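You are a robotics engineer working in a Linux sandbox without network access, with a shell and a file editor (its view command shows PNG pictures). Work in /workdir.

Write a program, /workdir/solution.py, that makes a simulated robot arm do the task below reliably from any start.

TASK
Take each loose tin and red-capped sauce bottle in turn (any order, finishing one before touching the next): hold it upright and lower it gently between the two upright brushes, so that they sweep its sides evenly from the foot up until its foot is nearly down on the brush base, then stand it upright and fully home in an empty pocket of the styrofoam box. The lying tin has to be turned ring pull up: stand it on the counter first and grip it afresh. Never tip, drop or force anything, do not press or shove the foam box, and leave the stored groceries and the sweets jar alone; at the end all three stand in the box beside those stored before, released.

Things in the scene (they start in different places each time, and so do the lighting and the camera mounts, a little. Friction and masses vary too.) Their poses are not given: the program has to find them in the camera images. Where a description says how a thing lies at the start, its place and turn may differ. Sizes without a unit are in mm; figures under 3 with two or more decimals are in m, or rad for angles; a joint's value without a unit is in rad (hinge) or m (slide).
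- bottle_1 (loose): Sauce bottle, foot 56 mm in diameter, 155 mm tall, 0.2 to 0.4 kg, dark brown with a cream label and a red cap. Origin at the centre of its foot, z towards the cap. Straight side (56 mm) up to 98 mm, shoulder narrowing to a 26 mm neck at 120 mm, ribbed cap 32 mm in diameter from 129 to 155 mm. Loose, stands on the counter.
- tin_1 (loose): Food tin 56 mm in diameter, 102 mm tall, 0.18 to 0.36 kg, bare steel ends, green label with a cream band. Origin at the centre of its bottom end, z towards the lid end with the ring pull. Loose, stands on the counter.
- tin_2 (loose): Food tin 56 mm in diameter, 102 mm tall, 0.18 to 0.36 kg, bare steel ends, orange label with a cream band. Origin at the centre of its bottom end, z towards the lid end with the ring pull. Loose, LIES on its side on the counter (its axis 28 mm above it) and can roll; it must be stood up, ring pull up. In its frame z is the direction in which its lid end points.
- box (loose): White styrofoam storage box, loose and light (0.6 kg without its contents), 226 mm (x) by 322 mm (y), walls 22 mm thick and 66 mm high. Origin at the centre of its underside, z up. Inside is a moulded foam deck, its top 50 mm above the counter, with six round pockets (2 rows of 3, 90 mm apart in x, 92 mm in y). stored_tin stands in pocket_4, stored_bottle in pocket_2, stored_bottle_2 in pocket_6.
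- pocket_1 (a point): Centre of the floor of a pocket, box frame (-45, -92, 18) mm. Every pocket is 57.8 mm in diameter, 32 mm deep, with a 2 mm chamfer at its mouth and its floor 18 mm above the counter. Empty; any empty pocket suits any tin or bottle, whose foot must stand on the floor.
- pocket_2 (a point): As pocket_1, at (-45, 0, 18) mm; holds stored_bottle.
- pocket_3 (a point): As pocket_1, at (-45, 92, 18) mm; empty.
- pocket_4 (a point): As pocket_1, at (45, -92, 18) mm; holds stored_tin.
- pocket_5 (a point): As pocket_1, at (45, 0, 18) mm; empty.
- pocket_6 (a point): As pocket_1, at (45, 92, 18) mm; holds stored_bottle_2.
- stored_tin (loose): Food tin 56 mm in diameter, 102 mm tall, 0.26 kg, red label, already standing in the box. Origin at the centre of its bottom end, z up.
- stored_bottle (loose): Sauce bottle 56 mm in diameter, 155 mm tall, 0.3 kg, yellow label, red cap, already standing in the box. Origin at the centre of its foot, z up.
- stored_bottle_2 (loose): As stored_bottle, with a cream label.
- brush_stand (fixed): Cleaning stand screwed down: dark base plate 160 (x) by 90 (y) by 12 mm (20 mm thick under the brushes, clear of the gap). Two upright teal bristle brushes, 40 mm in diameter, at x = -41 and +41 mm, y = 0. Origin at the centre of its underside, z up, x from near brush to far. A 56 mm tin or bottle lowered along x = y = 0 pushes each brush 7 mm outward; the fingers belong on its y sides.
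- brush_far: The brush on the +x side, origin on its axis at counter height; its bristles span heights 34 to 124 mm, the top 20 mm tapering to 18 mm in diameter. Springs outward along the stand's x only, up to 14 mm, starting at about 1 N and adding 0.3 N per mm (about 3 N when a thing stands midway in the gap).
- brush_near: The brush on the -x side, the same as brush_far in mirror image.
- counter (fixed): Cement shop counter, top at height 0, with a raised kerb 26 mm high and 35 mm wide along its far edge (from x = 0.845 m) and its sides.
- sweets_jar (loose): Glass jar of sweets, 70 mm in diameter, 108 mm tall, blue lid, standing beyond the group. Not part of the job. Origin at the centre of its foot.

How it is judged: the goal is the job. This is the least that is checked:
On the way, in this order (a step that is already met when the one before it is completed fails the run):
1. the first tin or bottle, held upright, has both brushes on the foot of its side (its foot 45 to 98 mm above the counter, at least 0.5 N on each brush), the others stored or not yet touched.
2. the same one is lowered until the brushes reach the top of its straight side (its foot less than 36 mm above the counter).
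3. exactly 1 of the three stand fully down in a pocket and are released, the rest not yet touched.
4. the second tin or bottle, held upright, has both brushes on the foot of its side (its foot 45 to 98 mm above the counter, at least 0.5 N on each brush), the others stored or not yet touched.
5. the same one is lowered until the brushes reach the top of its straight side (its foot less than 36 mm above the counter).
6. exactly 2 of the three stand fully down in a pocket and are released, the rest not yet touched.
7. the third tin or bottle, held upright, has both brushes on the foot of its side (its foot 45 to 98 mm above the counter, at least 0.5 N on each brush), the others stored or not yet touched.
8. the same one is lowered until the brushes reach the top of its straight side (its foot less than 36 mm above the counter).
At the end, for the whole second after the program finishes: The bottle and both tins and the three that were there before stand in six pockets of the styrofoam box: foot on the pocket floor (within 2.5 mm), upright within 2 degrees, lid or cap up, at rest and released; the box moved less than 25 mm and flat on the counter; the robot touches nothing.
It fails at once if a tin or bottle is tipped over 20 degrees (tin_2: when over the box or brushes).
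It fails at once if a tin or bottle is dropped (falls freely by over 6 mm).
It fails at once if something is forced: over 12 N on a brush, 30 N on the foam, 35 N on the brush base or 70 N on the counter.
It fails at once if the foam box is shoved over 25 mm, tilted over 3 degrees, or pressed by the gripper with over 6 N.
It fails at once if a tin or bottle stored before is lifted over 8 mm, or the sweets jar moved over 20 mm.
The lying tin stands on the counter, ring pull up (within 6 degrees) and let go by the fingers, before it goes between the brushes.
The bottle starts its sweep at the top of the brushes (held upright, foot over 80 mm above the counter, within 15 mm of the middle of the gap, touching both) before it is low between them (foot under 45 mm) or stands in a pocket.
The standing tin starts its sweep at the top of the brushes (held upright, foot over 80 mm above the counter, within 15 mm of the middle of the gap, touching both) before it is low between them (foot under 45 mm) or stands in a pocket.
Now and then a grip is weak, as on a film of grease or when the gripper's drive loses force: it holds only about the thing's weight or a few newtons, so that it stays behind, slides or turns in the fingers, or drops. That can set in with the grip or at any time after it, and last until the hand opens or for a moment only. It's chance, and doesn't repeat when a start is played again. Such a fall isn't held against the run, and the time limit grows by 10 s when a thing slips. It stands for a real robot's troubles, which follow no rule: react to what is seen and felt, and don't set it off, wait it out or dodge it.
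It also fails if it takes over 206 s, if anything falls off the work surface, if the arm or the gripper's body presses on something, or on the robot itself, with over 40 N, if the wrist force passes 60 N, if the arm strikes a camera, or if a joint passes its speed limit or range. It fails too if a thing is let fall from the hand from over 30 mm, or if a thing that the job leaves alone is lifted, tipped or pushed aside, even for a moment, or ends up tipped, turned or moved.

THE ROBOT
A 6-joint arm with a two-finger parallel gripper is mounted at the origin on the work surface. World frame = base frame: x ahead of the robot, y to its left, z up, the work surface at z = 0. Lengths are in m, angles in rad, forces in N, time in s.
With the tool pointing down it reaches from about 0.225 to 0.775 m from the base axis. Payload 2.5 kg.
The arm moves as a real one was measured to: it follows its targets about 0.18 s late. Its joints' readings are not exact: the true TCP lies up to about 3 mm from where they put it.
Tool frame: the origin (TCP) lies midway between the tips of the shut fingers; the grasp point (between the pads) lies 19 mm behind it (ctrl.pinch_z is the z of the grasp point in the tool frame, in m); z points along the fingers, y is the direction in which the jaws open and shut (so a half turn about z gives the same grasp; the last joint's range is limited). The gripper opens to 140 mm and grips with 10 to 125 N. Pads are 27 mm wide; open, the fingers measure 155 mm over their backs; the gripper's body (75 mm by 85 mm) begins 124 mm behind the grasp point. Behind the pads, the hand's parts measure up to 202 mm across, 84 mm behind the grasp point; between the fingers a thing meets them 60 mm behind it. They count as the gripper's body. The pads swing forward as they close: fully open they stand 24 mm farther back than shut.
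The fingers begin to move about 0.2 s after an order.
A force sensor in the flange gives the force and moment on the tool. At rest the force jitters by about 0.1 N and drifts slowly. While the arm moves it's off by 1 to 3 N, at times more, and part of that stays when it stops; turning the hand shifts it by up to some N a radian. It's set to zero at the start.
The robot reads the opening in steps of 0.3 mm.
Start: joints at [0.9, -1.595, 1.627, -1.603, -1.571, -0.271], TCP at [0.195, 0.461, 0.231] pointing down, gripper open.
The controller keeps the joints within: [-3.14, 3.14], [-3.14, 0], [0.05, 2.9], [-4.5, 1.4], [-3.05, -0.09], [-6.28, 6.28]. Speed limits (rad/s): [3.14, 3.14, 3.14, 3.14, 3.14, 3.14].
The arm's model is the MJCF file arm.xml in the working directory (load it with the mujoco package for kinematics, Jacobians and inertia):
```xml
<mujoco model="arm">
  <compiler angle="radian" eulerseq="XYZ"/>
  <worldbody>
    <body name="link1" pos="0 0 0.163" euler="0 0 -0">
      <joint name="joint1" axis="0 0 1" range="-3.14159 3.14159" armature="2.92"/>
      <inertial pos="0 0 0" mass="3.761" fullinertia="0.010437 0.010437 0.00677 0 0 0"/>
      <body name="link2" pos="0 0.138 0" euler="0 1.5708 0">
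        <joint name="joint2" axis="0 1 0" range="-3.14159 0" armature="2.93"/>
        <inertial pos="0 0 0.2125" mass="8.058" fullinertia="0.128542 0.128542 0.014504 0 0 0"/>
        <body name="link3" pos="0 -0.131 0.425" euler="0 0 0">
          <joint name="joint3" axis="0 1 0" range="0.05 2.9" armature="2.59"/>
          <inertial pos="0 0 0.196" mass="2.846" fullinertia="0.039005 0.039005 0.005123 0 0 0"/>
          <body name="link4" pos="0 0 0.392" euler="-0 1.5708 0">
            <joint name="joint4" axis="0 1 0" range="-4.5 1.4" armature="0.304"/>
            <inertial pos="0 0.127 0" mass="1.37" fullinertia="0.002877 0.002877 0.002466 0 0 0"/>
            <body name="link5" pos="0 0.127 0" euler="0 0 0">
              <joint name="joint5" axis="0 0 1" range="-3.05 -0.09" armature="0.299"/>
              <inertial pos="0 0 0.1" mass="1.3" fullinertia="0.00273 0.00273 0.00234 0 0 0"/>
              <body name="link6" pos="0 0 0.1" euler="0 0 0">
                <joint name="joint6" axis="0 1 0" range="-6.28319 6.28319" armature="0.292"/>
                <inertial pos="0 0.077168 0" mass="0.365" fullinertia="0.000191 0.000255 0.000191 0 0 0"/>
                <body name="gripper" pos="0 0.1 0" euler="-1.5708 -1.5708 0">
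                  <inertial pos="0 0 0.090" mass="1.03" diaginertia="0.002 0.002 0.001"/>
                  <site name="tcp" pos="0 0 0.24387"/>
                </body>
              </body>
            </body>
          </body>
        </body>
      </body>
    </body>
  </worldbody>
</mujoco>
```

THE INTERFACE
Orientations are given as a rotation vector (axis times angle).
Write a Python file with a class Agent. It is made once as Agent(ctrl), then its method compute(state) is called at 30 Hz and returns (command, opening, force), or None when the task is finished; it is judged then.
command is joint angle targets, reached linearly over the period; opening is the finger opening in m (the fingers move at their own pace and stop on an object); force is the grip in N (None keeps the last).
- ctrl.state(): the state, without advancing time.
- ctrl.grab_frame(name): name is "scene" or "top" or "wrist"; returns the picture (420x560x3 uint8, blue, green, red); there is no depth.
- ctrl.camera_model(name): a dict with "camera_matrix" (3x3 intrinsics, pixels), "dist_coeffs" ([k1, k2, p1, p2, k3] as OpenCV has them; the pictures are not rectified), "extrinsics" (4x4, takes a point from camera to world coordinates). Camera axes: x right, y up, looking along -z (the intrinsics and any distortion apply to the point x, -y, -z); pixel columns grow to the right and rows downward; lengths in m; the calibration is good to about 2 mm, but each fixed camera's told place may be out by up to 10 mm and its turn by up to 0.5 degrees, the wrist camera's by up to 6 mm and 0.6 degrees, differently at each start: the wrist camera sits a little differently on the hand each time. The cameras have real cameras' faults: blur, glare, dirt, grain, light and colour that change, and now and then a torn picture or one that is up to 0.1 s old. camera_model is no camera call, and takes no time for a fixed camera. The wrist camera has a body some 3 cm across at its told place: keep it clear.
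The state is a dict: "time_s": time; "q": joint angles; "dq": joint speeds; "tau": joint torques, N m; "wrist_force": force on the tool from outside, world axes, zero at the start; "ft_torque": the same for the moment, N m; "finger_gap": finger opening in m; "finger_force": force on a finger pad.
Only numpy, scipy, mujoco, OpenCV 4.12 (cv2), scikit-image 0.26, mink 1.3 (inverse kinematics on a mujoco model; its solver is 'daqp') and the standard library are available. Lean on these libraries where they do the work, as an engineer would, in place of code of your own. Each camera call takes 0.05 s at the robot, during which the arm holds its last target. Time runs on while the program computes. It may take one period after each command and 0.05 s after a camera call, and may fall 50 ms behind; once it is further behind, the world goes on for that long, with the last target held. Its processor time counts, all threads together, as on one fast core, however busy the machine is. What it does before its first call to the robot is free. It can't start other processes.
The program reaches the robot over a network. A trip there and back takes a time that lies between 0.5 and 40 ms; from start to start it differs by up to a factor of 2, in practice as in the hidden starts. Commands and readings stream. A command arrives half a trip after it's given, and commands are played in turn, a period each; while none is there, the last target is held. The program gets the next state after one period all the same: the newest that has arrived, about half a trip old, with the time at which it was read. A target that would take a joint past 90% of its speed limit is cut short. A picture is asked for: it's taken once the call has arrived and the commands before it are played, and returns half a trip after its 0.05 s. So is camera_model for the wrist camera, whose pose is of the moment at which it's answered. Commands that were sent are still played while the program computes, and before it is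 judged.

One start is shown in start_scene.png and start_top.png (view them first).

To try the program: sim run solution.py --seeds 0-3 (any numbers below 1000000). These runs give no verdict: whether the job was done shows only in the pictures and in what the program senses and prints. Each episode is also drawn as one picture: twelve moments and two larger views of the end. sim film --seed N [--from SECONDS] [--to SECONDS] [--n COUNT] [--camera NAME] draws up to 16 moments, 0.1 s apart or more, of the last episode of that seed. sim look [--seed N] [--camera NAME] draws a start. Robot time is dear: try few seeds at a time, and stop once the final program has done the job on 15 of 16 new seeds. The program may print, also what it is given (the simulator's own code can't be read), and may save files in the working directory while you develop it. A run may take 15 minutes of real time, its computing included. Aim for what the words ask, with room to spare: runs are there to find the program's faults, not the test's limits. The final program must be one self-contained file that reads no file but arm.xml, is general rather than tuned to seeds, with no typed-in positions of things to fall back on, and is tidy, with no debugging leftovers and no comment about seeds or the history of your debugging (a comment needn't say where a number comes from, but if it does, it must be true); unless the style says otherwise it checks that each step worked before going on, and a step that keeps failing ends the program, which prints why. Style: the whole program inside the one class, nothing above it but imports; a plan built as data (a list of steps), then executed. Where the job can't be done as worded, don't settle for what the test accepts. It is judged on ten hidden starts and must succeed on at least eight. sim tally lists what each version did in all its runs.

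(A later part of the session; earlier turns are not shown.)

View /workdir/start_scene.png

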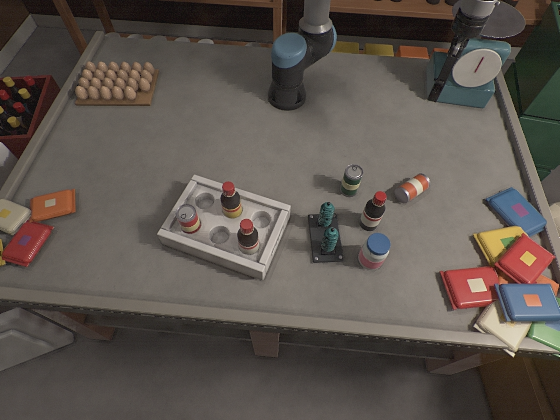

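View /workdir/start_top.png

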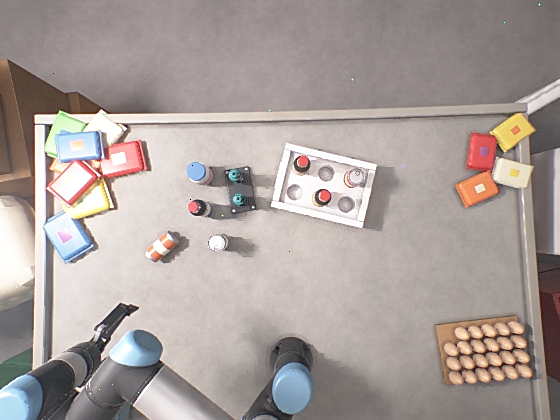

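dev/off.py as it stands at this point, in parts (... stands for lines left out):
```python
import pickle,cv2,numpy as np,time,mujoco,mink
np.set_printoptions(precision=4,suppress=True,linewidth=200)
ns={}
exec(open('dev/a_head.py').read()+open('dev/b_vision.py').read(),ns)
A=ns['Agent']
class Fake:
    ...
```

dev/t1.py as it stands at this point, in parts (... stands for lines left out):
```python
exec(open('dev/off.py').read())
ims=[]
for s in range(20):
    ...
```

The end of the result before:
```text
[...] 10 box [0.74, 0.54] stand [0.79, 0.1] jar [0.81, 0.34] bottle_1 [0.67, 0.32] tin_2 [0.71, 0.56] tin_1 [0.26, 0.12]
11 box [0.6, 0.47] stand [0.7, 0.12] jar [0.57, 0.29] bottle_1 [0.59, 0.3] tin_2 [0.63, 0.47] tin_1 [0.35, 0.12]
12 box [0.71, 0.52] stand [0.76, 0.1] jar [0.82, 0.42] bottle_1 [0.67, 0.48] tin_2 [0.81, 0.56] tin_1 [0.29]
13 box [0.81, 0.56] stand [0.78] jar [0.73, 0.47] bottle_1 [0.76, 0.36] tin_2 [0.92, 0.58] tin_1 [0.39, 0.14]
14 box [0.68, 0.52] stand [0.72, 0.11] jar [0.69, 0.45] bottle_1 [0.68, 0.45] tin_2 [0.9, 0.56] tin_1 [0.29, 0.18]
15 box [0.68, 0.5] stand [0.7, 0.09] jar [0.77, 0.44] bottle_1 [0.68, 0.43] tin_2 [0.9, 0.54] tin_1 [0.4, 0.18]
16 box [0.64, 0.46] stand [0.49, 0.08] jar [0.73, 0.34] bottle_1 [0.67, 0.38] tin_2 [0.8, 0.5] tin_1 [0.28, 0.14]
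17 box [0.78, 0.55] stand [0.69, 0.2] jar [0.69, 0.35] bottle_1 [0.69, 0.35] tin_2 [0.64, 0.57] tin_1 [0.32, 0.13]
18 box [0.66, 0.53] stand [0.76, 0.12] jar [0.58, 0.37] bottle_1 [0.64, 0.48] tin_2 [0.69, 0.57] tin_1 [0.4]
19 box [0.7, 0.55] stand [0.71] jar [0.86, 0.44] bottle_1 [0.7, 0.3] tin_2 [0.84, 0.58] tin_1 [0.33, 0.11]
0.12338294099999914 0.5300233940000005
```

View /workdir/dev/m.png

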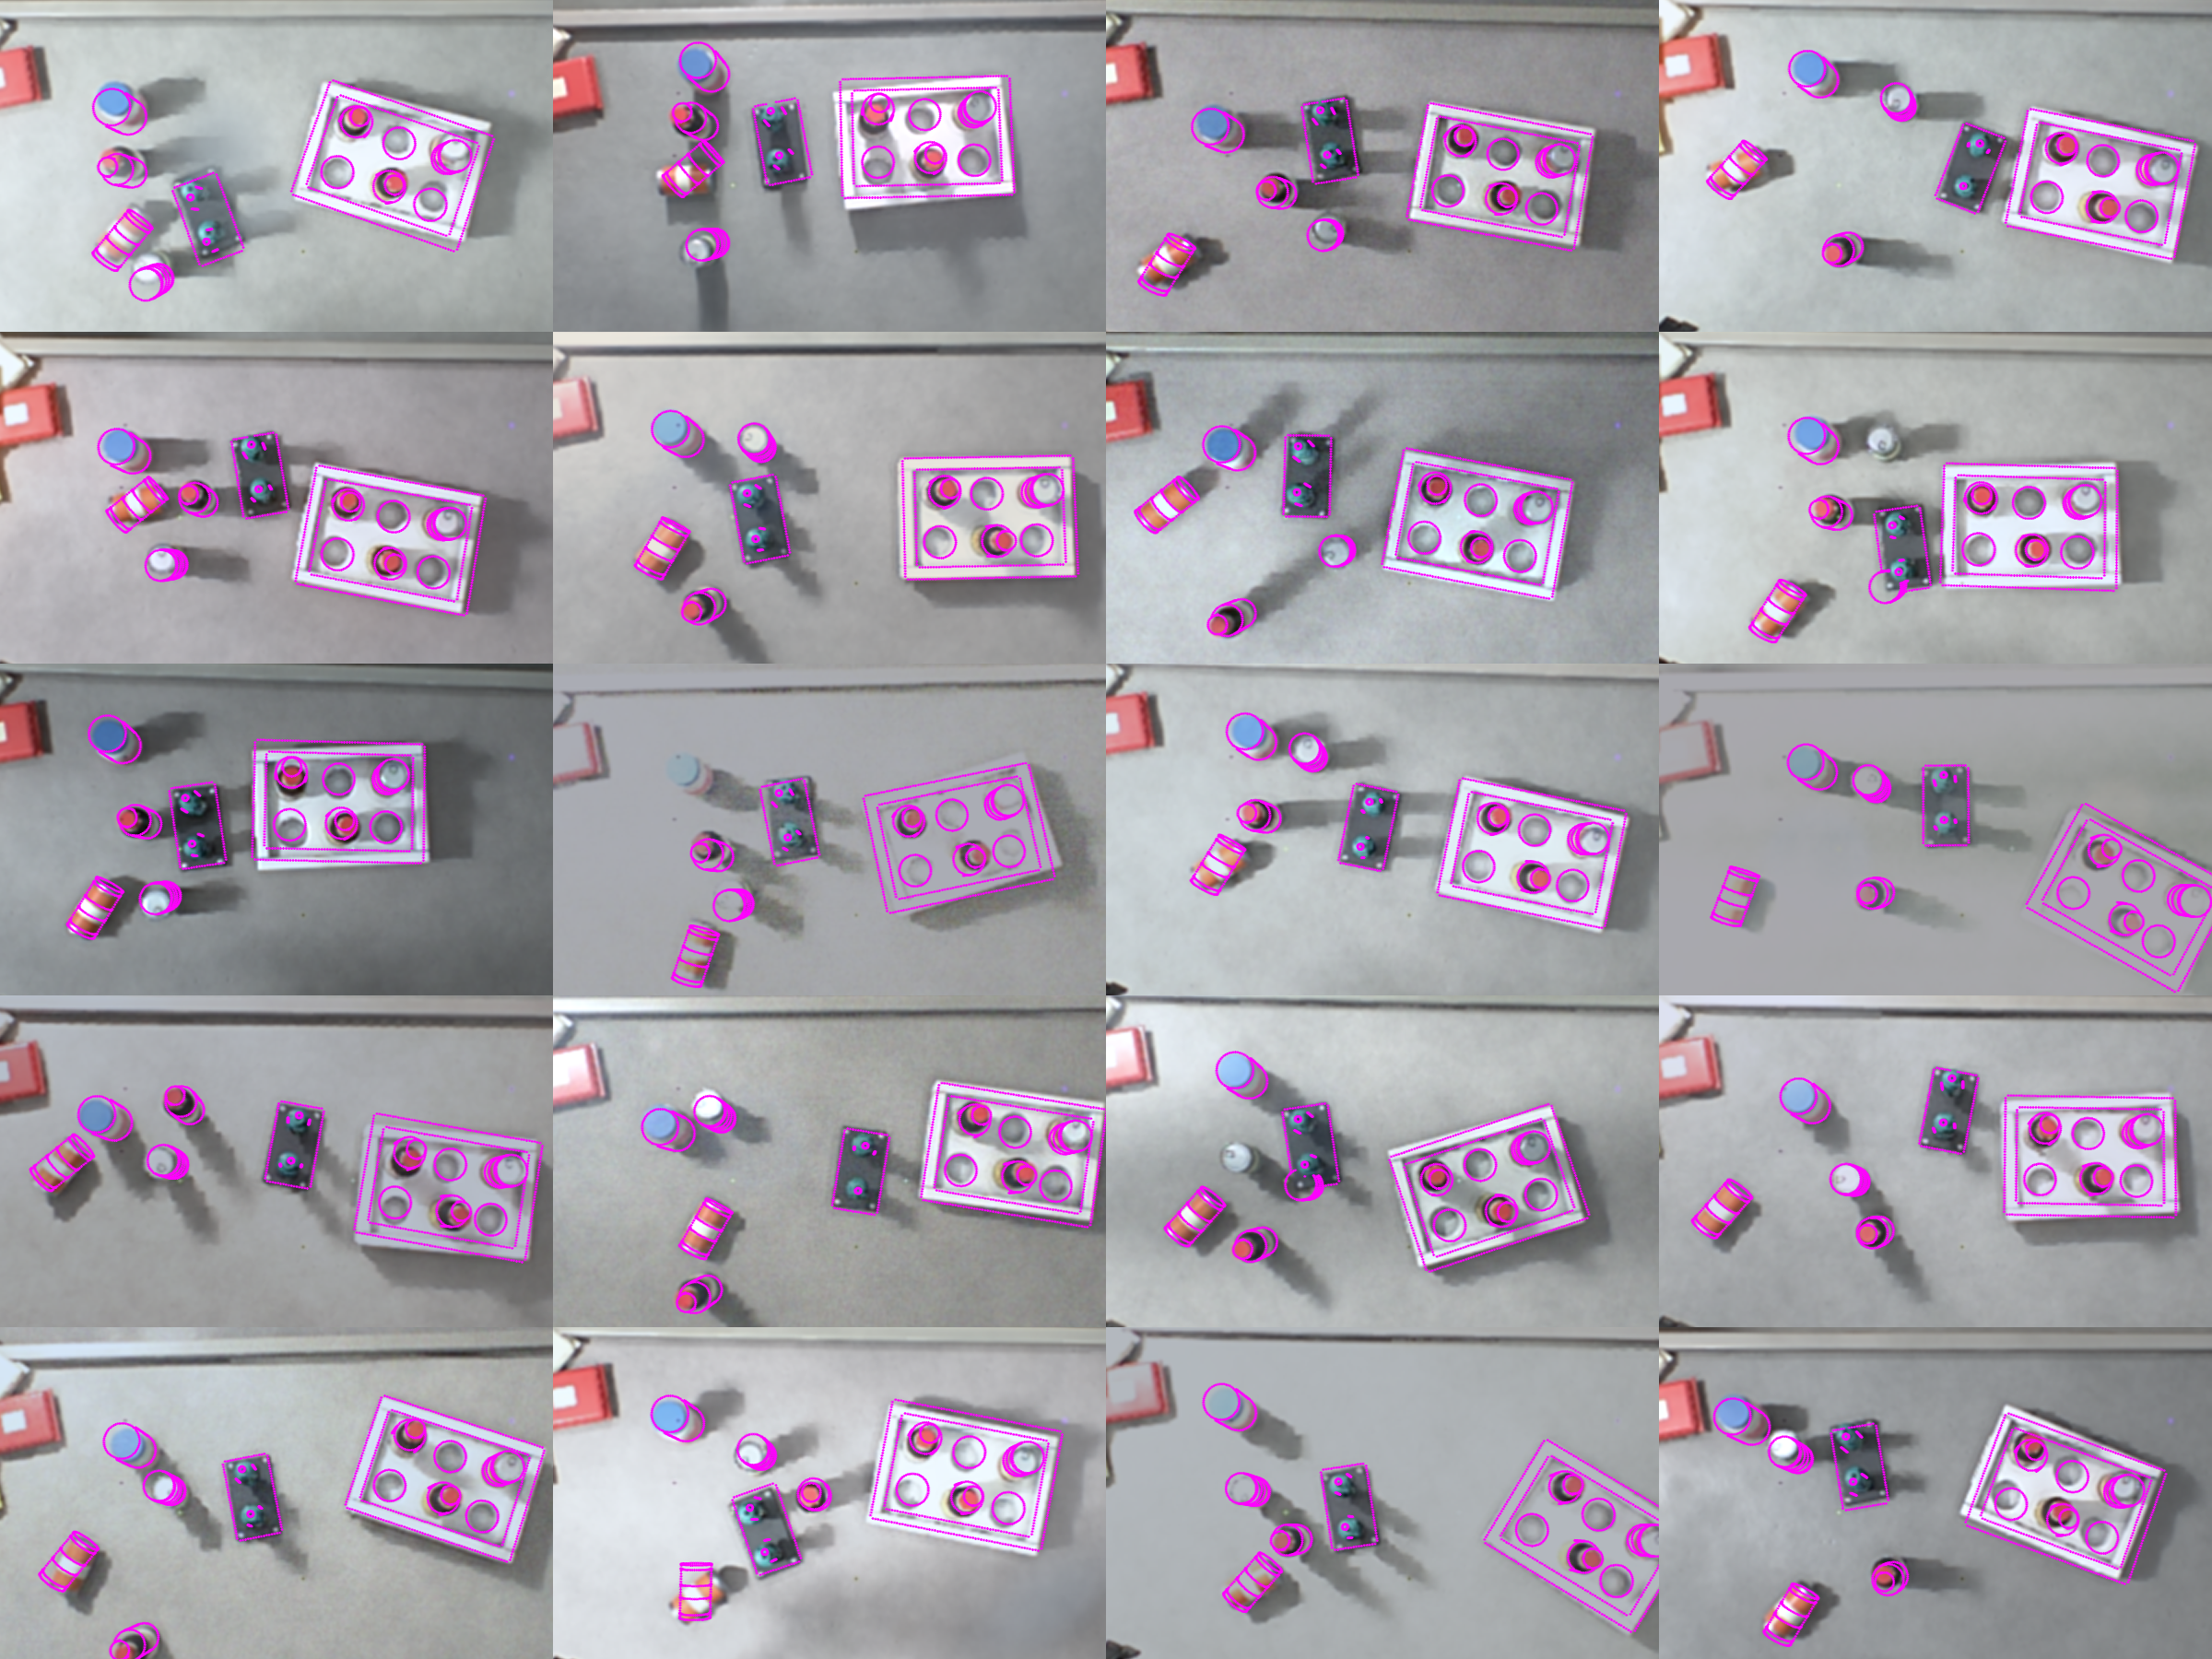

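```bash
cd /workdir; python - <<'E'
p='dev/b_vision.py'; s=open(p).read()
i=s.index('    def spot('); j=s.index('    def is_vacant')
s=s[:i]+'''    def spot(self, name, views, lying=False):
        """Rough poses of a thing from its colours, as (match, pose), the likeliest first."""
        thing = self.things[name]
        turnable = lying or len(thing.blocks) > 0
        rest = self.rigid((0, 0, self.RADIUS), (0, np.pi / 2, 0)) if lying else np.eye(4)
        key = self.carry_points(rest, thing.key_point[None])[0]
        trials = self.shifted(rest, self.rigid(key), self.grid(
            (0.024, 0.024, 0, 0, 0, np.pi * turnable), (0.024 if turnable else 0.008, np.pi / 15)))
        guesses = []
        for view in views:
            blobs = cv2.GaussianBlur(view.colours[thing.key_colour], (0, 0), 3)
            rows, columns = np.nonzero((blobs == cv2.dilate(blobs, np.ones((15, 15)))) & (blobs > 0.03))
            order = np.argsort(-blobs[rows, columns])
            places = self.back_project(view, np.column_stack([columns, rows])[order], key[2])
            for place in [place for place in places if self.is_vacant(name, place)][:8]:
                poses = self.rigid(place - key) @ trials
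                matches = self.colour_match(view, name, poses)
                guesses.append((matches.max(), poses[matches.argmax()]))
        found = []
        for _, guess in self.distinct(name, guesses)[:4]:
            pivot = self.centre_frame(name, guess)
            poses, matches = zip(*(self.search(name, view, guess, pivot,
                                               (0.02, 0.02, 0, 0, 0, 0.18 * turnable))
                                   for view in views))
            found.append((np.mean(matches), poses[np.argmax(matches)]))
        return self.distinct(name, found)

    def distinct(self, name, guesses):
        """The guesses at vacant places, the best first, without near repeats."""
        kept = []
        for match, pose in sorted(guesses, key=lambda guess: -guess[0]):
            centre = self.centre_frame(name, pose)[:3, 3]
            if self.is_vacant(name, centre) and all(
                    np.linalg.norm(centre - self.centre_frame(name, other)[:3, 3]) > 0.03
                    for _, other in kept):
                kept.append((match, pose))
        return kept

'''+s[j:]
s=s.replace('''            pose = poses[order[(edges + 0.5 * colour[order]).argmax()]]
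            spans = np.minimum(spans, np.repeat(steps, 3))
        return pose
''','''            matches = edges + colour[order]
            pose = poses[order[matches.argmax()]]
            spans = np.minimum(spans, np.repeat(steps, 3))
        return pose, matches.max()
''').replace("pose = self.search(name, view, pose, self.c","pose, _ = self.search(name, view, pose, self.c")
s=s.replace('''            weight = 3 if colour == self.things[name].key_colour else 1
            logs, total = logs + weight * np.log(share + 0.05), total + weight''','''            weight = 2 if colour < len(self.HUES) else 1
            logs, total = logs + weight * np.log(share + 0.03), total + weight''')
open(p,'w').write(s)
E
python dev/t1.py
cat > dev/t3.py <<'E'
exec(open('dev/off.py').read())
from scipy.spatial.transform import Rotation as R
rows=[]
for s in (0,9,11,8,6,13):
    a=make(s); rough(a,False); m0=a.mount.copy()
    def show(n,vs):
        for k,v in vs:
            t=time.process_time(); P=a.things[n].pose
            if len(a.outline(v,n,P)[0])<50: continue
            p,sh,c=a.measure(n,v,P,0.02,0.12)
            print('  ',n,k,(p[:3,3]*1000).round(1),'%.2f deg share %.2f col %.2f t %.2f'%(np.degrees(np.arctan2(p[1,0]+p[1,2],p[0,0]+p[0,2])),sh,c,time.process_time()-t)); last=p
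        return last
    print(s); vs=list(enumerate(a.wv)); b=a.things['box']; b.pose=show('box',vs[2:])
    t=time.process_time()
    for it in range(2):
        b.pose,sh=a.fit('box',a.wv[2:],b.pose,a.centre_frame('box',b.pose),(.01,.01,.002,.003,.003,.05),(.004,)*3+(.007,)*3)
        d=np.linalg.inv(m0)@a.mount; print(' cal',sh,d[:3,3]*1000,np.degrees(R.from_matrix(d[:3,:3]).as_rotvec()),b.pose[2]*[57,57,1,1000],time.process_time()-t)
    show('box',vs[2:])
    for n in ('stand','jar','bottle_1','tin_1','tin_2'):
        try: a.things[n].pose=show(n,vs)
        except UnboundLocalError: pass
    rows.append(np.hstack([draw(a,a.wv[k],{n:t.pose for n,t in a.things.items()})[:600] for k in (0,2)]))
cv2.imwrite('dev/m2.png',np.vstack([rows[0],rows[1],rows[3]]))
E
python dev/t3.py
```

View /workdir/dev/m.png

View /workdir/dev/m2.png

```text
0 box [1.41, 1.04] stand [1.1, 0.76] jar [1.23, 0.45] bottle_1 [1.36, 0.6] tin_2 [1.37, 0.43] tin_1 [0.97, 0.64]
1 box [1.28, 0.88] stand [1.16, 0.58] jar [1.34, 0.44] bottle_1 [1.22, 0.62] tin_2 [1.41, 0.59] tin_1 [1.12]
2 box [1.42, 0.98] stand [1.4, 0.36] jar [1.25, 0.52] bottle_1 [1.38, 0.45] tin_2 [1.52, 0.79] tin_1 [1.0]
3 box [1.42, 0.98] stand [1.39, 0.28] jar [1.19, 0.46] bottle_1 [1.38, 0.4] tin_2 [1.53, 0.59] tin_1 [0.95]
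4 box [1.36, 0.95] stand [1.44, 0.41] jar [1.42, 0.52] bottle_1 [1.3, 0.59] tin_2 [1.55, 0.77] tin_1 [1.06, 0.55]
5 box [1.38, 1.0] stand [1.29, 0.4] jar [1.12, 0.47] bottle_1 [1.38, 0.59] tin_2 [1.55, 0.82] tin_1 [0.98]
6 box [1.41, 0.98] stand [1.24, 0.62] jar [0.98, 0.41] bottle_1 [1.44, 0.54] tin_2 [1.48, 0.45] tin_1 [0.83, 0.67]
7 box [1.47, 0.97] stand [1.3, 0.39] jar [1.26, 0.52] bottle_1 [1.3, 0.55] tin_2 [1.45, 0.65] tin_1 [0.9, 0.47]
8 box [1.38, 0.99] stand [1.33, 0.72] jar [1.24, 0.63] bottle_1 [1.42, 0.48] tin_2 [1.43, 0.65] tin_1 [1.05]
9 box [1.12, 0.86] stand [1.3, 0.3] jar [0.65, 0.42] bottle_1 [1.27, 0.55] tin_2 [1.29, 0.51] tin_1 [0.94, 0.24]
10 box [1.44, 1.04] stand [1.39, 0.45] jar [1.26, 0.31] bottle_1 [1.29, 0.49] tin_2 [1.47, 0.41] tin_1 [0.84, 0.49]
11 box [1.06, 0.74] stand [1.26, 0.31] jar [0.98, 0.34] bottle_1 [1.22, 0.59] tin_2 [1.13, 0.56] tin_1 [0.9, 0.45]
12 box [1.32, 0.94] stand [1.4, 0.37] jar [1.26, 0.49] bottle_1 [1.26, 0.56] tin_2 [1.42, 0.53] tin_1 [0.88]
13 box [1.51, 1.04] stand [1.4] jar [1.14, 0.6] bottle_1 [1.39, 0.72] tin_2 [1.54, 0.48] tin_1 [1.06, 0.45]
14 box [1.41, 1.01] stand [1.28, 0.74] jar [1.11, 0.52] bottle_1 [1.3, 0.44] tin_2 [1.5, 0.71] tin_1 [0.65, 0.42]
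15 box [1.32, 0.91] stand [1.27, 0.33] jar [1.15, 0.47] bottle_1 [1.29, 0.6] tin_2 [1.51, 0.67] tin_1 [1.02]
16 box [1.23, 0.86] stand [0.99, 0.44] jar [1.07, 0.3] bottle_1 [1.27, 0.43] tin_2 [1.38] tin_1 [0.83, 0.42]
17 box [1.46, 1.02] stand [1.29, 0.67] jar [1.1, 0.55] bottle_1 [1.36, 0.4] tin_2 [1.52, 0.61] tin_1 [0.97, 0.61]
18 box [1.18, 0.91] stand [1.36, 0.31] jar [1.04, 0.27] bottle_1 [1.19, 0.53] tin_2 [1.27, 0.7] tin_1 [1.02]
19 box [1.42, 1.02] stand [1.3] jar [1.38, 0.5] bottle_1 [1.36, 0.61] tin_2 [1.52, 0.55] tin_1 [1.01]
0.11218783999999005 3.70860578300001
0
   box 2 [ 551.6 -185.4   -0. ] -13.47 deg share 0.66 col 0.46 t 0.35
   box 3 [ 557.5 -189.5   -0. ] -13.22 deg share 0.68 col 0.41 t 0.28
   box 4 [ 560.9 -185.1   -0. ] -13.54 deg share 0.68 col 0.44 t 0.31
 cal 0.5133795837462835 [-2.5407 -1.1952  0.7148] [ 0.4181 -0.682   2.8054] [-0.4397 -0.0089  1.     -0.2218] 0.5052339650000004
 cal 0.6209117938553023 [-2.1887 -1.4044  0.3776] [ 0.7807 -0.2225 -0.5555] [-0.7026  0.2892  0.9999 -0.1515] 1.052186173
   box 2 [ 554.8 -185.    -0.2] -14.17 deg share 0.65 col 0.45 t 0.48
   box 3 [ 556.1 -185.5   -0.2] -14.05 deg share 0.68 col 0.42 t 0.23
   box 4 [ 556.2 -184.9   -0.2] -14.32 deg share 0.67 col 0.44 t 0.24
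   stand 0 [467.3 165.5  -0. ] 23.09 deg share 0.73 col 0.86 t 0.07
   stand 1 [467.2 163.5  -0. ] 20.12 deg share 0.66 col 0.84 t 0.06
   jar 1 [668.7 323.5  -0. ] 0.00 deg share 0.56 col 0.65 t 0.02
   bottle_1 0 [555.1 312.5   0. ] 0.00 deg share 0.78 col 0.56 t 0.03
   bottle_1 1 [553.3 312.7   0. ] 0.00 deg share 0.67 col 0.26 t 0.04
   tin_1 0 [365.  258.1   0. ] 0.00 deg share 0.63 col 0.39 t 0.04
   tin_2 0 [388.7 352.9  28. ] -40.45 deg share 0.80 col 0.69 t 0.09
9
   box 2 [ 539.6 -217.1    0. ] 16.50 deg share 0.73 col 0.59 t 0.29
   box 3 [ 542.8 -212.4    0. ] 16.53 deg share 0.82 col 0.53 t 0.22
   box 4 [ 538.3 -209.9    0. ] 16.48 deg share 0.77 col 0.66 t 0.30
 cal 0.6798780487804879 [-0.2205  0.809   1.1953] [-0.1898  0.6795 -3.1018] [ 0.1959  0.0871  1.     -0.2299] 0.5054287739999985
 cal 0.7468944099378882 [-2.0421  0.0451  0.7639] [-0.1532  0.303  -0.6312] [ 0.1539 -0.0489  1.     -0.1689] 1.0300922709999991
   box 2 [ 538.6 -213.4   -0.2] 15.87 deg share 0.72 col 0.59 t 0.47
   box 3 [ 538.7 -212.9   -0.2] 15.89 deg share 0.82 col 0.52 t 0.24
   box 4 [ 538.8 -213.2   -0.2] 15.85 deg share 0.76 col 0.66 t 0.32
   stand 0 [584.2 115.9  -0. ] 4.77 deg share 0.61 col 0.48 t 0.08
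   stand 1 [585.  113.6  -0. ] 4.74 deg share 0.75 col 0.76 t 0.09
   stand 2 [582.1  98.9  -0. ] 4.67 deg share 0.63 col 0.16 t 0.08
   jar 1 [671. 308.  -0.] 0.00 deg share 0.59 col 0.68 t 0.05
   bottle_1 0 [527.5 261.2   0. ] 0.00 deg share 0.79 col 0.68 t 0.05
   bottle_1 1 [526.6 261.2   0. ] 0.00 deg share 0.72 col 0.49 t 0.05
   tin_1 0 [437.7 221.9   0. ] 0.00 deg share 0.73 col 0.50 t 0.05
   tin_1 1 [436.8 222.7   0. ] 0.00 deg share 0.59 col 0.47 t 0.05
   tin_2 0 [284.9 315.7  28. ] -16.90 deg share 0.98 col 0.93 t 0.08
11
   box 2 [ 414.9 -308.4    0. ] -25.18 deg share 0.83 col 0.52 t 0.19
   box 3 [ 427.6 -309.4    0. ] -25.48 deg share 0.75 col 0.47 t 0.19
   box 4 [ 424.7 -299.8    0. ] -25.37 deg share 0.78 col 0.50 t 0.23
 cal 0.5832449628844114 [-0.5868 -1.1336  2.5747] [  0.4801   1.3052 -11.5492] [-1.1423  0.406   0.9998 -0.5595] 0.3712592259999994
 cal 0.6325940212150434 [3.3713 5.1279 5.6891] [ -0.561    1.8717 -11.9178] [-0.0381  0.4836  1.     -0.9809] 0.7776136210000004
   box 2 [ 393.8 -276.2   -1. ] -37.79 deg share 0.75 col 0.47 t 0.35
   box 3 [ 394.6 -274.9   -1. ] -37.80 deg share 0.72 col 0.40 t 0.21
   box 4 [ 400.  -268.4   -1. ] -37.93 deg share 0.79 col 0.49 t 0.24
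   stand 1 [578.9  25.1  -0. ] -7.28 deg share 0.77 col 0.85 t 0.09
   stand 2 [626.4   7.7  -0. ] 2.43 deg share 0.27 col 0.50 t 0.10
   stand 4 [627.7  17.7  -0. ] -2.57 deg share 0.29 col 0.48 t 0.10
   jar 1 [693.  270.2  -0. ] 0.00 deg share 0.27 col 0.57 t 0.05
   bottle_1 0 [399.2 180.3  -0. ] 0.00 deg share 0.72 col 0.86 t 0.05
   tin_1 1 [644.8 161.1   0. ] 0.00 deg share 0.80 col 0.12 t 0.05
   tin_2 0 [399.3 467.2  28. ] -25.79 deg share 0.43 col 0.79 t 0.10
   tin_2 1 [375.7 460.7  28. ] -16.23 deg share 0.33 col 0.16 t 0.09
8
   box 2 [591.  -89.8   0. ] 4.32 deg share 0.78 col 0.35 t 0.32
   box 3 [593.5 -92.8   0. ] 4.24 deg share 0.79 col 0.57 t 0.26
   box 4 [595.9 -89.9   0. ] 4.47 deg share 0.77 col 0.72 t 0.27
 cal 0.786973555337904 [2.3767 0.2241 1.4918] [ 0.2798  0.3552 -0.1437] [-0.1112  0.0493  1.     -0.3214] 0.5401603190000017
 cal 0.8020378457059679 [1.7551 1.6536 1.9618] [ 0.065   0.2952 -0.2314] [ 0.11    0.1579  1.     -0.3725] 0.9489170020000017
   box 2 [593.9 -89.8  -0.4] 3.92 deg share 0.83 col 0.35 t 0.46
   box 3 [594.  -90.1  -0.4] 3.87 deg share 0.77 col 0.55 t 0.27
   box 4 [593.9 -89.8  -0.4] 3.95 deg share 0.77 col 0.69 t 0.25
   stand 0 [550.9 180.9  -0. ] -170.46 deg share 0.79 col 0.72 t 0.07
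   stand 1 [550.3 181.6  -0. ] -171.59 deg share 0.63 col 0.84 t 0.09
   jar 1 [705.9 338.6  -0. ] 0.00 deg share 0.79 col 0.40 t 0.04
   bottle_1 0 [552.1 286.1  -0. ] 0.00 deg share 0.78 col 0.70 t 0.04
   bottle_1 1 [551.  286.2  -0. ] 0.00 deg share 0.76 col 0.37 t 0.03
   tin_1 0 [404.4 242.4   0. ] 0.00 deg share 0.79 col 0.38 t 0.04
   tin_2 0 [431.7 346.2  28. ] 147.46 deg share 0.82 col 0.90 t 0.09
6
   box 2 [ 503.8 -150.3    0. ] -9.27 deg share 0.75 col 0.62 t 0.20
   box 3 [ 507.2 -151.1    0. ] -9.22 deg share 0.66 col 0.71 t 0.21
   box 4 [ 507.1 -147.     0. ] -9.13 deg share 0.74 col 0.41 t 0.29
 cal 0.7542542542542543 [-0.1035  0.5963 -0.8017] [ 0.1765  0.3499 -1.0297] [-0.6581 -0.1231  0.9999  0.2205] 0.3427441790000003
 cal 0.7681451612903226 [-1.0089  0.2834 -0.8868] [ 0.2437  0.2141 -0.8877] [-0.6375 -0.099   0.9999  0.227 ] 0.699342105999996
   box 2 [ 505.  -147.8    0.2] -9.88 deg share 0.81 col 0.62 t 0.37
   box 3 [ 504.9 -148.5    0.2] -9.88 deg share 0.70 col 0.71 t 0.24
   box 4 [ 505.  -147.9    0.2] -9.86 deg share 0.77 col 0.41 t 0.23
   stand 0 [601.4 181.8   0. ] 175.28 deg share 0.76 col 0.45 t 0.06
   stand 1 [601.8 181.1   0. ] 175.56 deg share 0.94 col 0.86 t 0.06
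   jar 1 [646.8 319.1   0. ] 0.00 deg share 0.75 col 0.57 t 0.03
   tin_1 0 [451.7 111.    0. ] 0.00 deg share 0.66 col 0.67 t 0.03
   tin_1 1 [450.4 112.8   0. ] 0.00 deg share 0.75 col 0.34 t 0.04
   tin_1 2 [449.9 116.8   0. ] 0.00 deg share 0.62 col 0.33 t 0.04
   tin_1 4 [450.7 115.3   0. ] 0.00 deg share 0.65 col 0.27 t 0.04
   tin_2 0 [511.5 489.   28. ] -51.33 deg share 0.72 col 0.94 t 0.09
   tin_2 1 [510.6 491.7  28. ] -51.34 deg share 0.69 col 0.57 t 0.09
13
   box 2 [ 564.  -309.9    0. ] -7.90 deg share 0.74 col 0.63 t 0.21
   box 3 [ 568.3 -303.3    0. ] -8.23 deg share 0.80 col 0.50 t 0.16
   box 4 [ 562.7 -300.3    0. ] -7.83 deg share 0.74 col 0.69 t 0.27
 cal 0.5742518351214003 [-1.3241  6.2711  0.5371] [-1.0906 -0.1961  0.1836] [ 0.8086  0.1771  0.9999 -0.0032] 0.39949848999999915
 cal 0.5984207557811618 [-3.8042  6.2351  0.816 ] [-1.0912 -0.2525 -0.9985] [ 0.7393  0.562   0.9999 -0.0739] 0.79138631
   box 2 [ 562.3 -307.    -0.1] -9.16 deg share 0.61 col 0.62 t 0.45
   box 3 [ 566.1 -303.9   -0.1] -9.32 deg share 0.79 col 0.51 t 0.18
   box 4 [ 562.7 -301.    -0.1] -9.39 deg share 0.76 col 0.69 t 0.29
   stand 1 [532.2 -17.2   0. ] 172.02 deg share 0.76 col 0.80 t 0.09
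   stand 2 [533.9 -15.8   0. ] 172.01 deg share 0.74 col 0.76 t 0.08
   stand 3 [538.  -13.2   0. ] 173.28 deg share 0.82 col 0.58 t 0.08
   stand 4 [534.9  -8.4   0. ] 173.33 deg share 0.73 col 0.76 t 0.08
   jar 1 [621.2 348.2  -0. ] 0.00 deg share 0.57 col 0.78 t 0.04
   tin_1 1 [654.  262.1  -0. ] 0.00 deg share 0.66 col 0.36 t 0.04
   tin_2 0 [378.4 307.3  28. ] -28.99 deg share 0.87 col 0.95 t 0.08
   tin_2 1 [379. 308.  28.] -28.39 deg share 0.94 col 0.75 t 0.07
```

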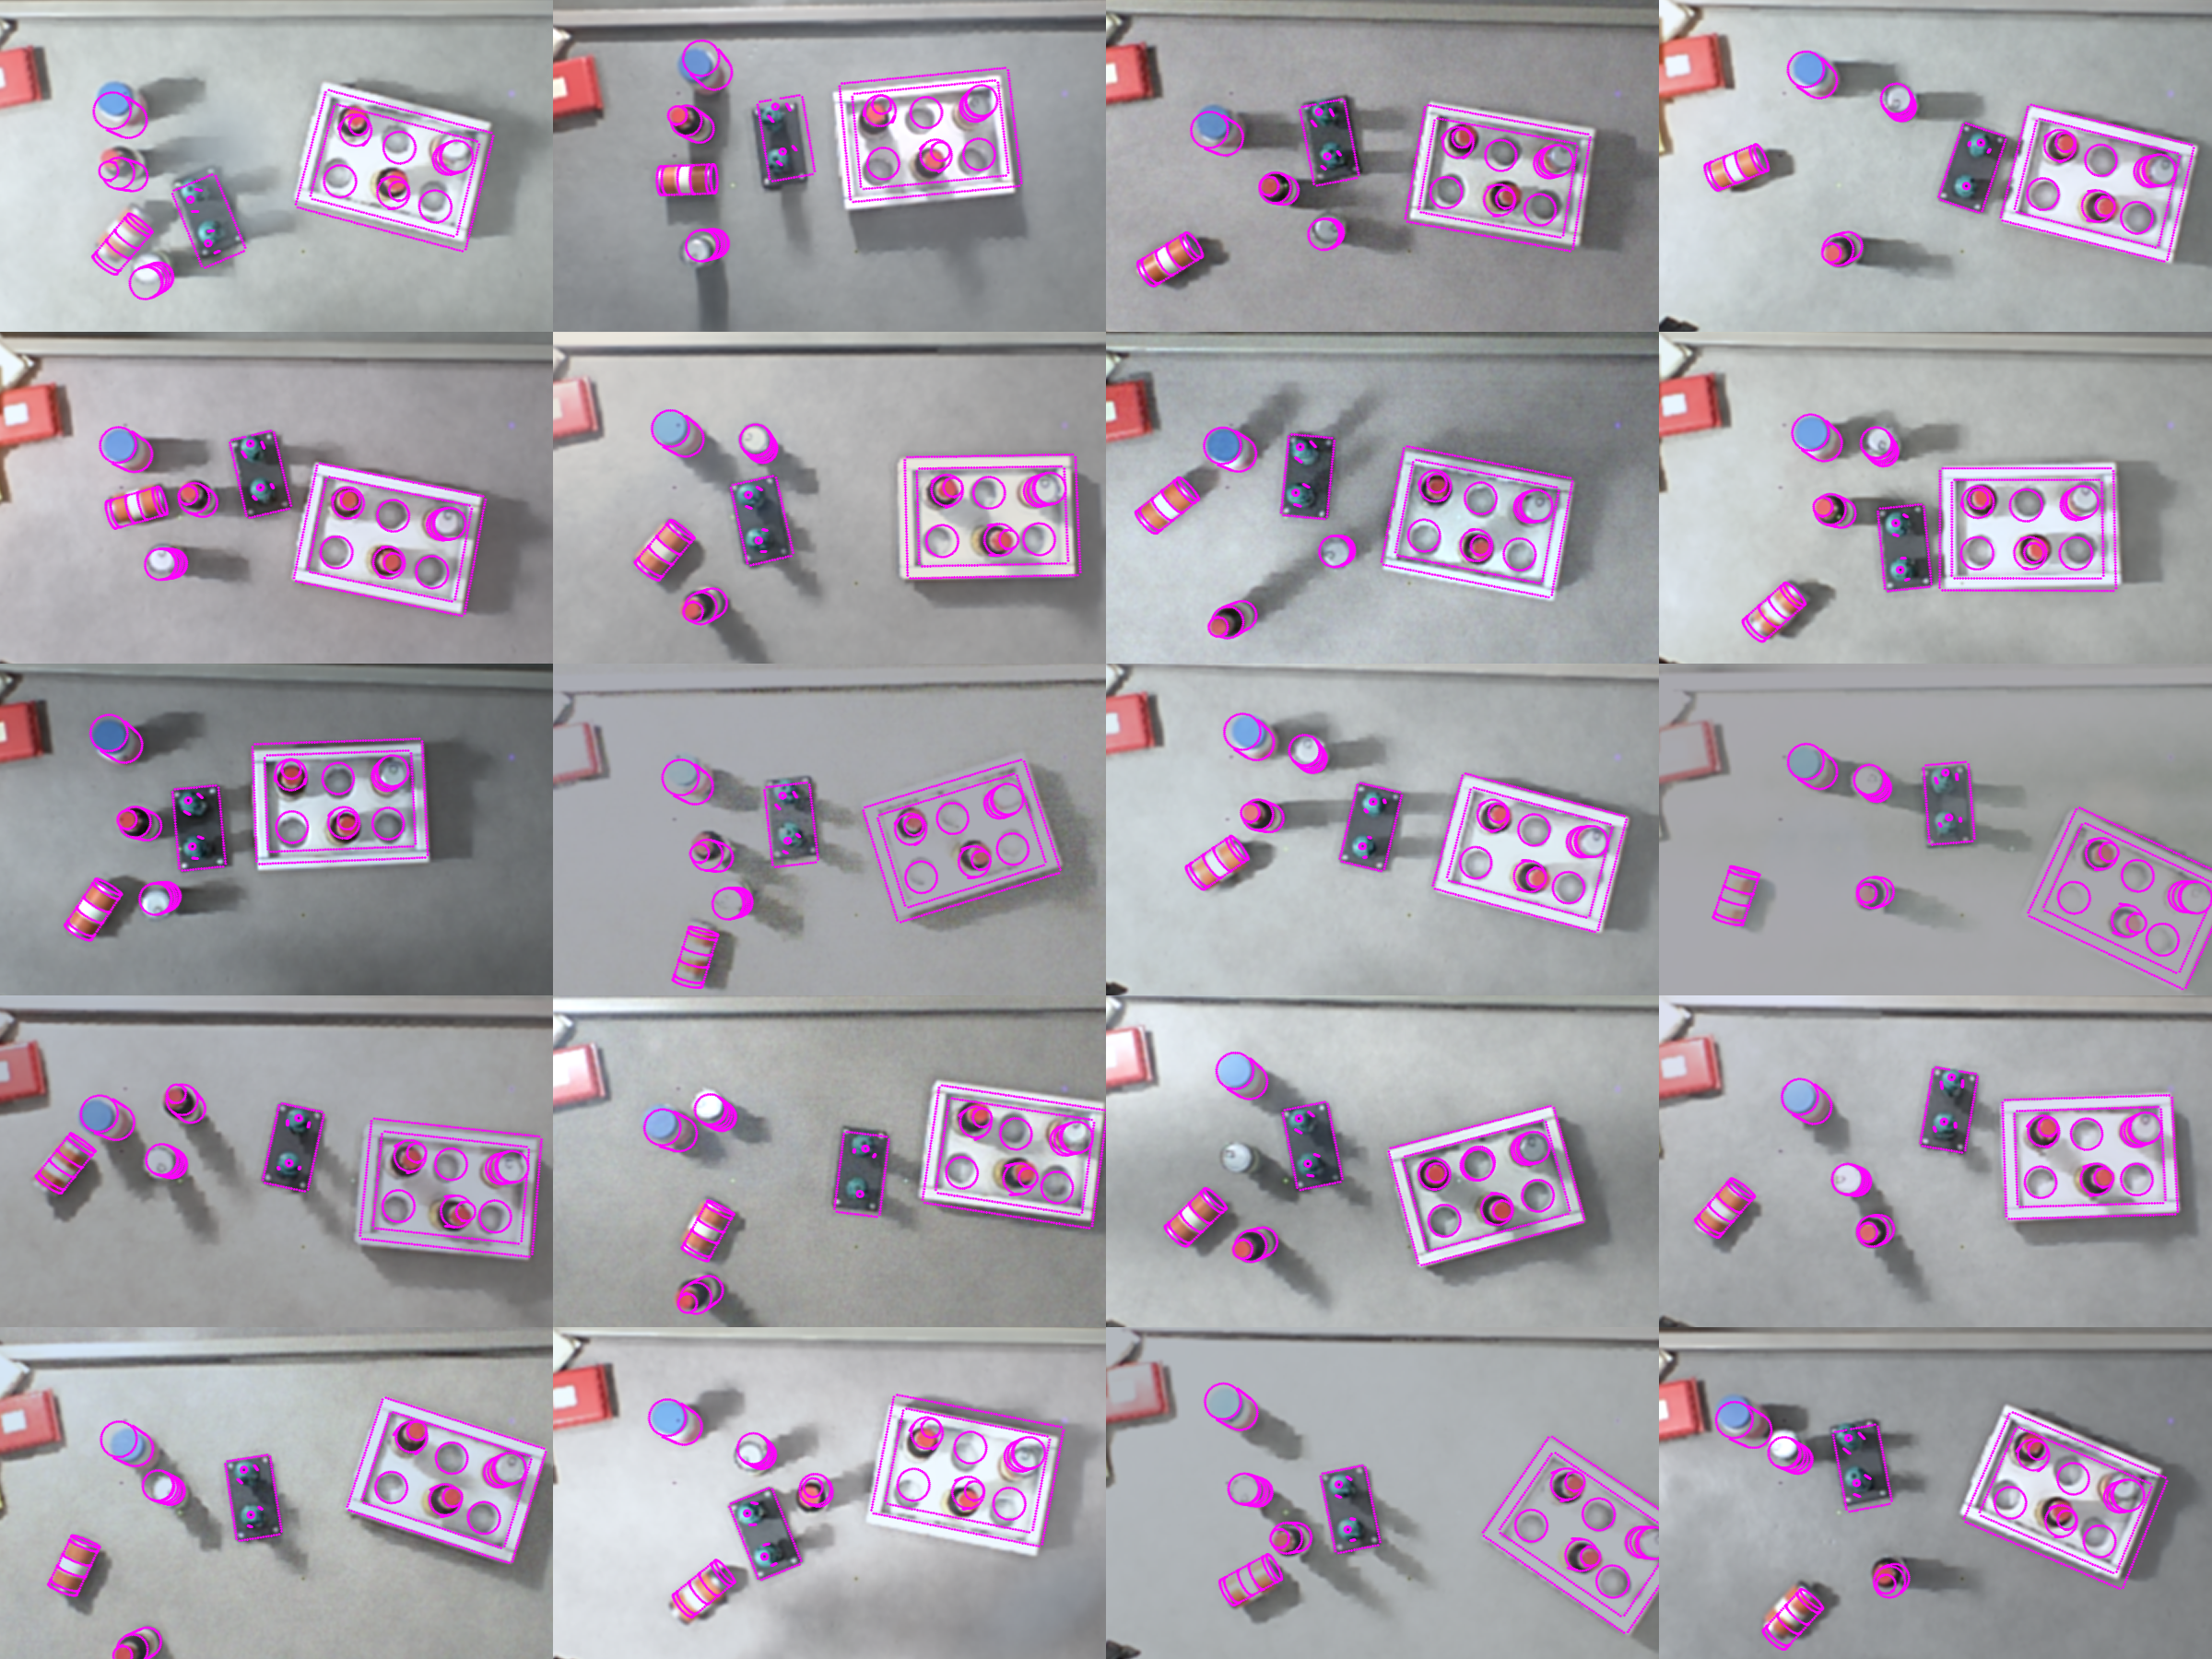

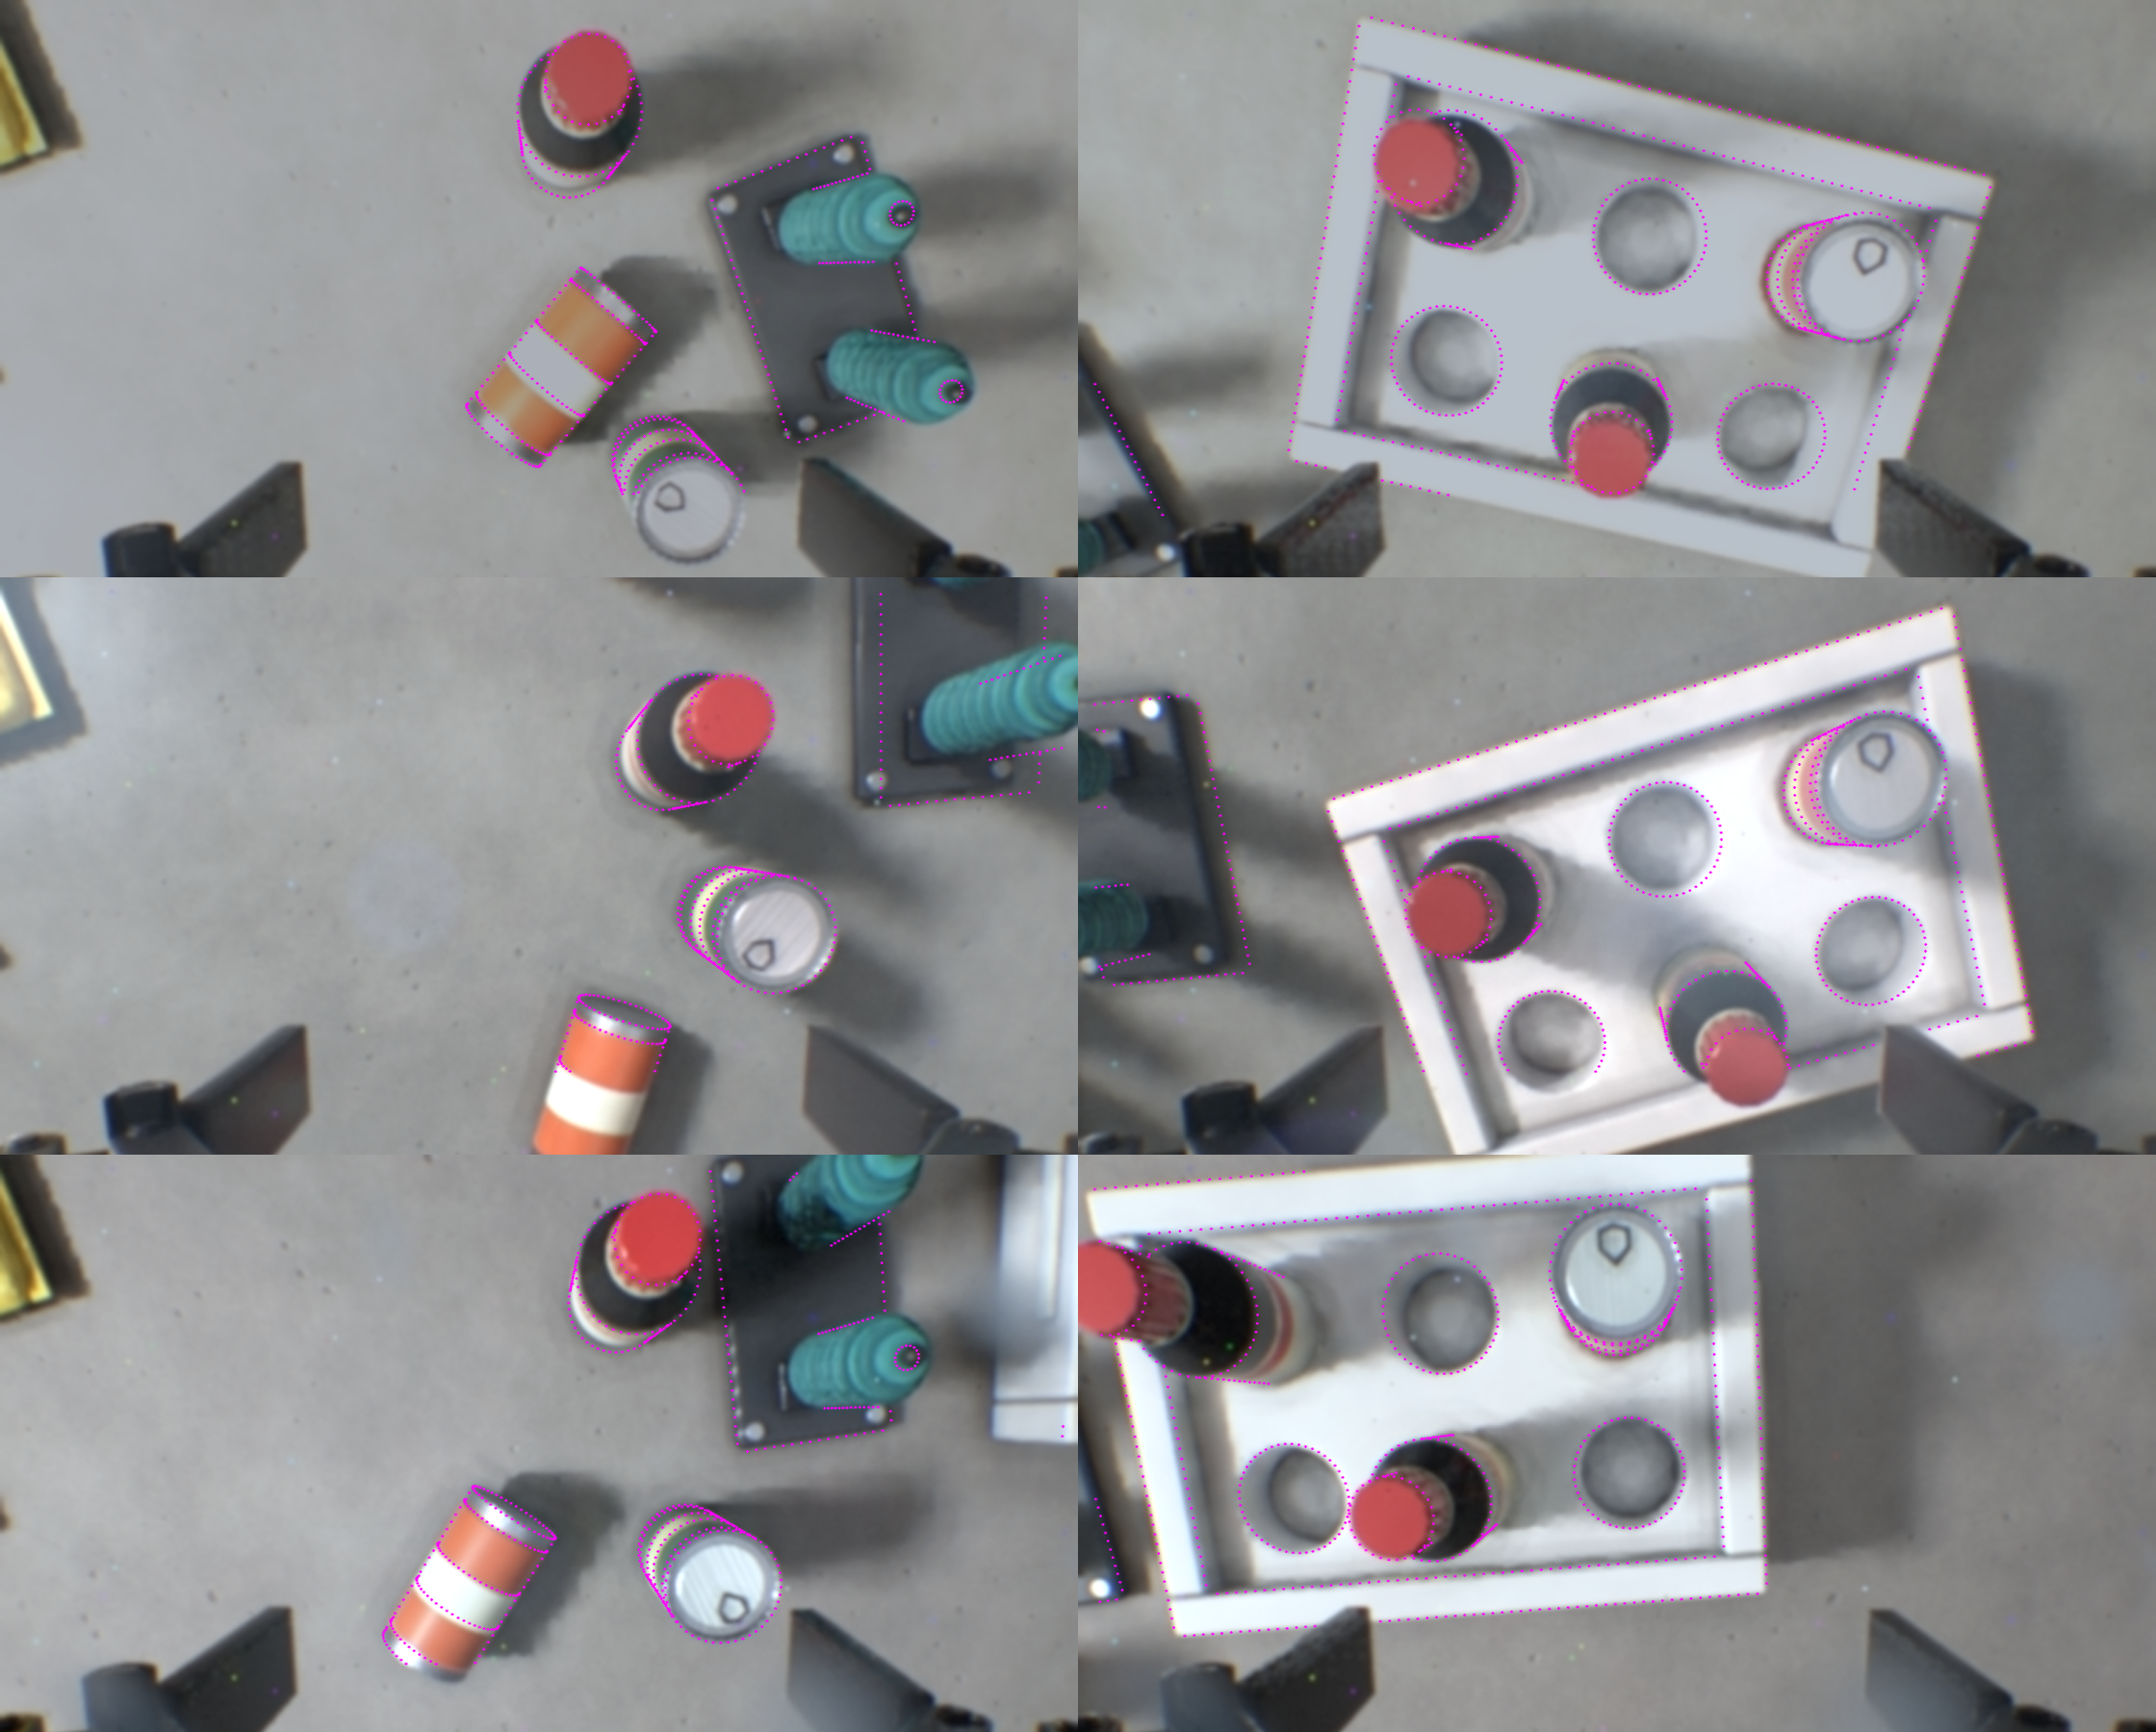

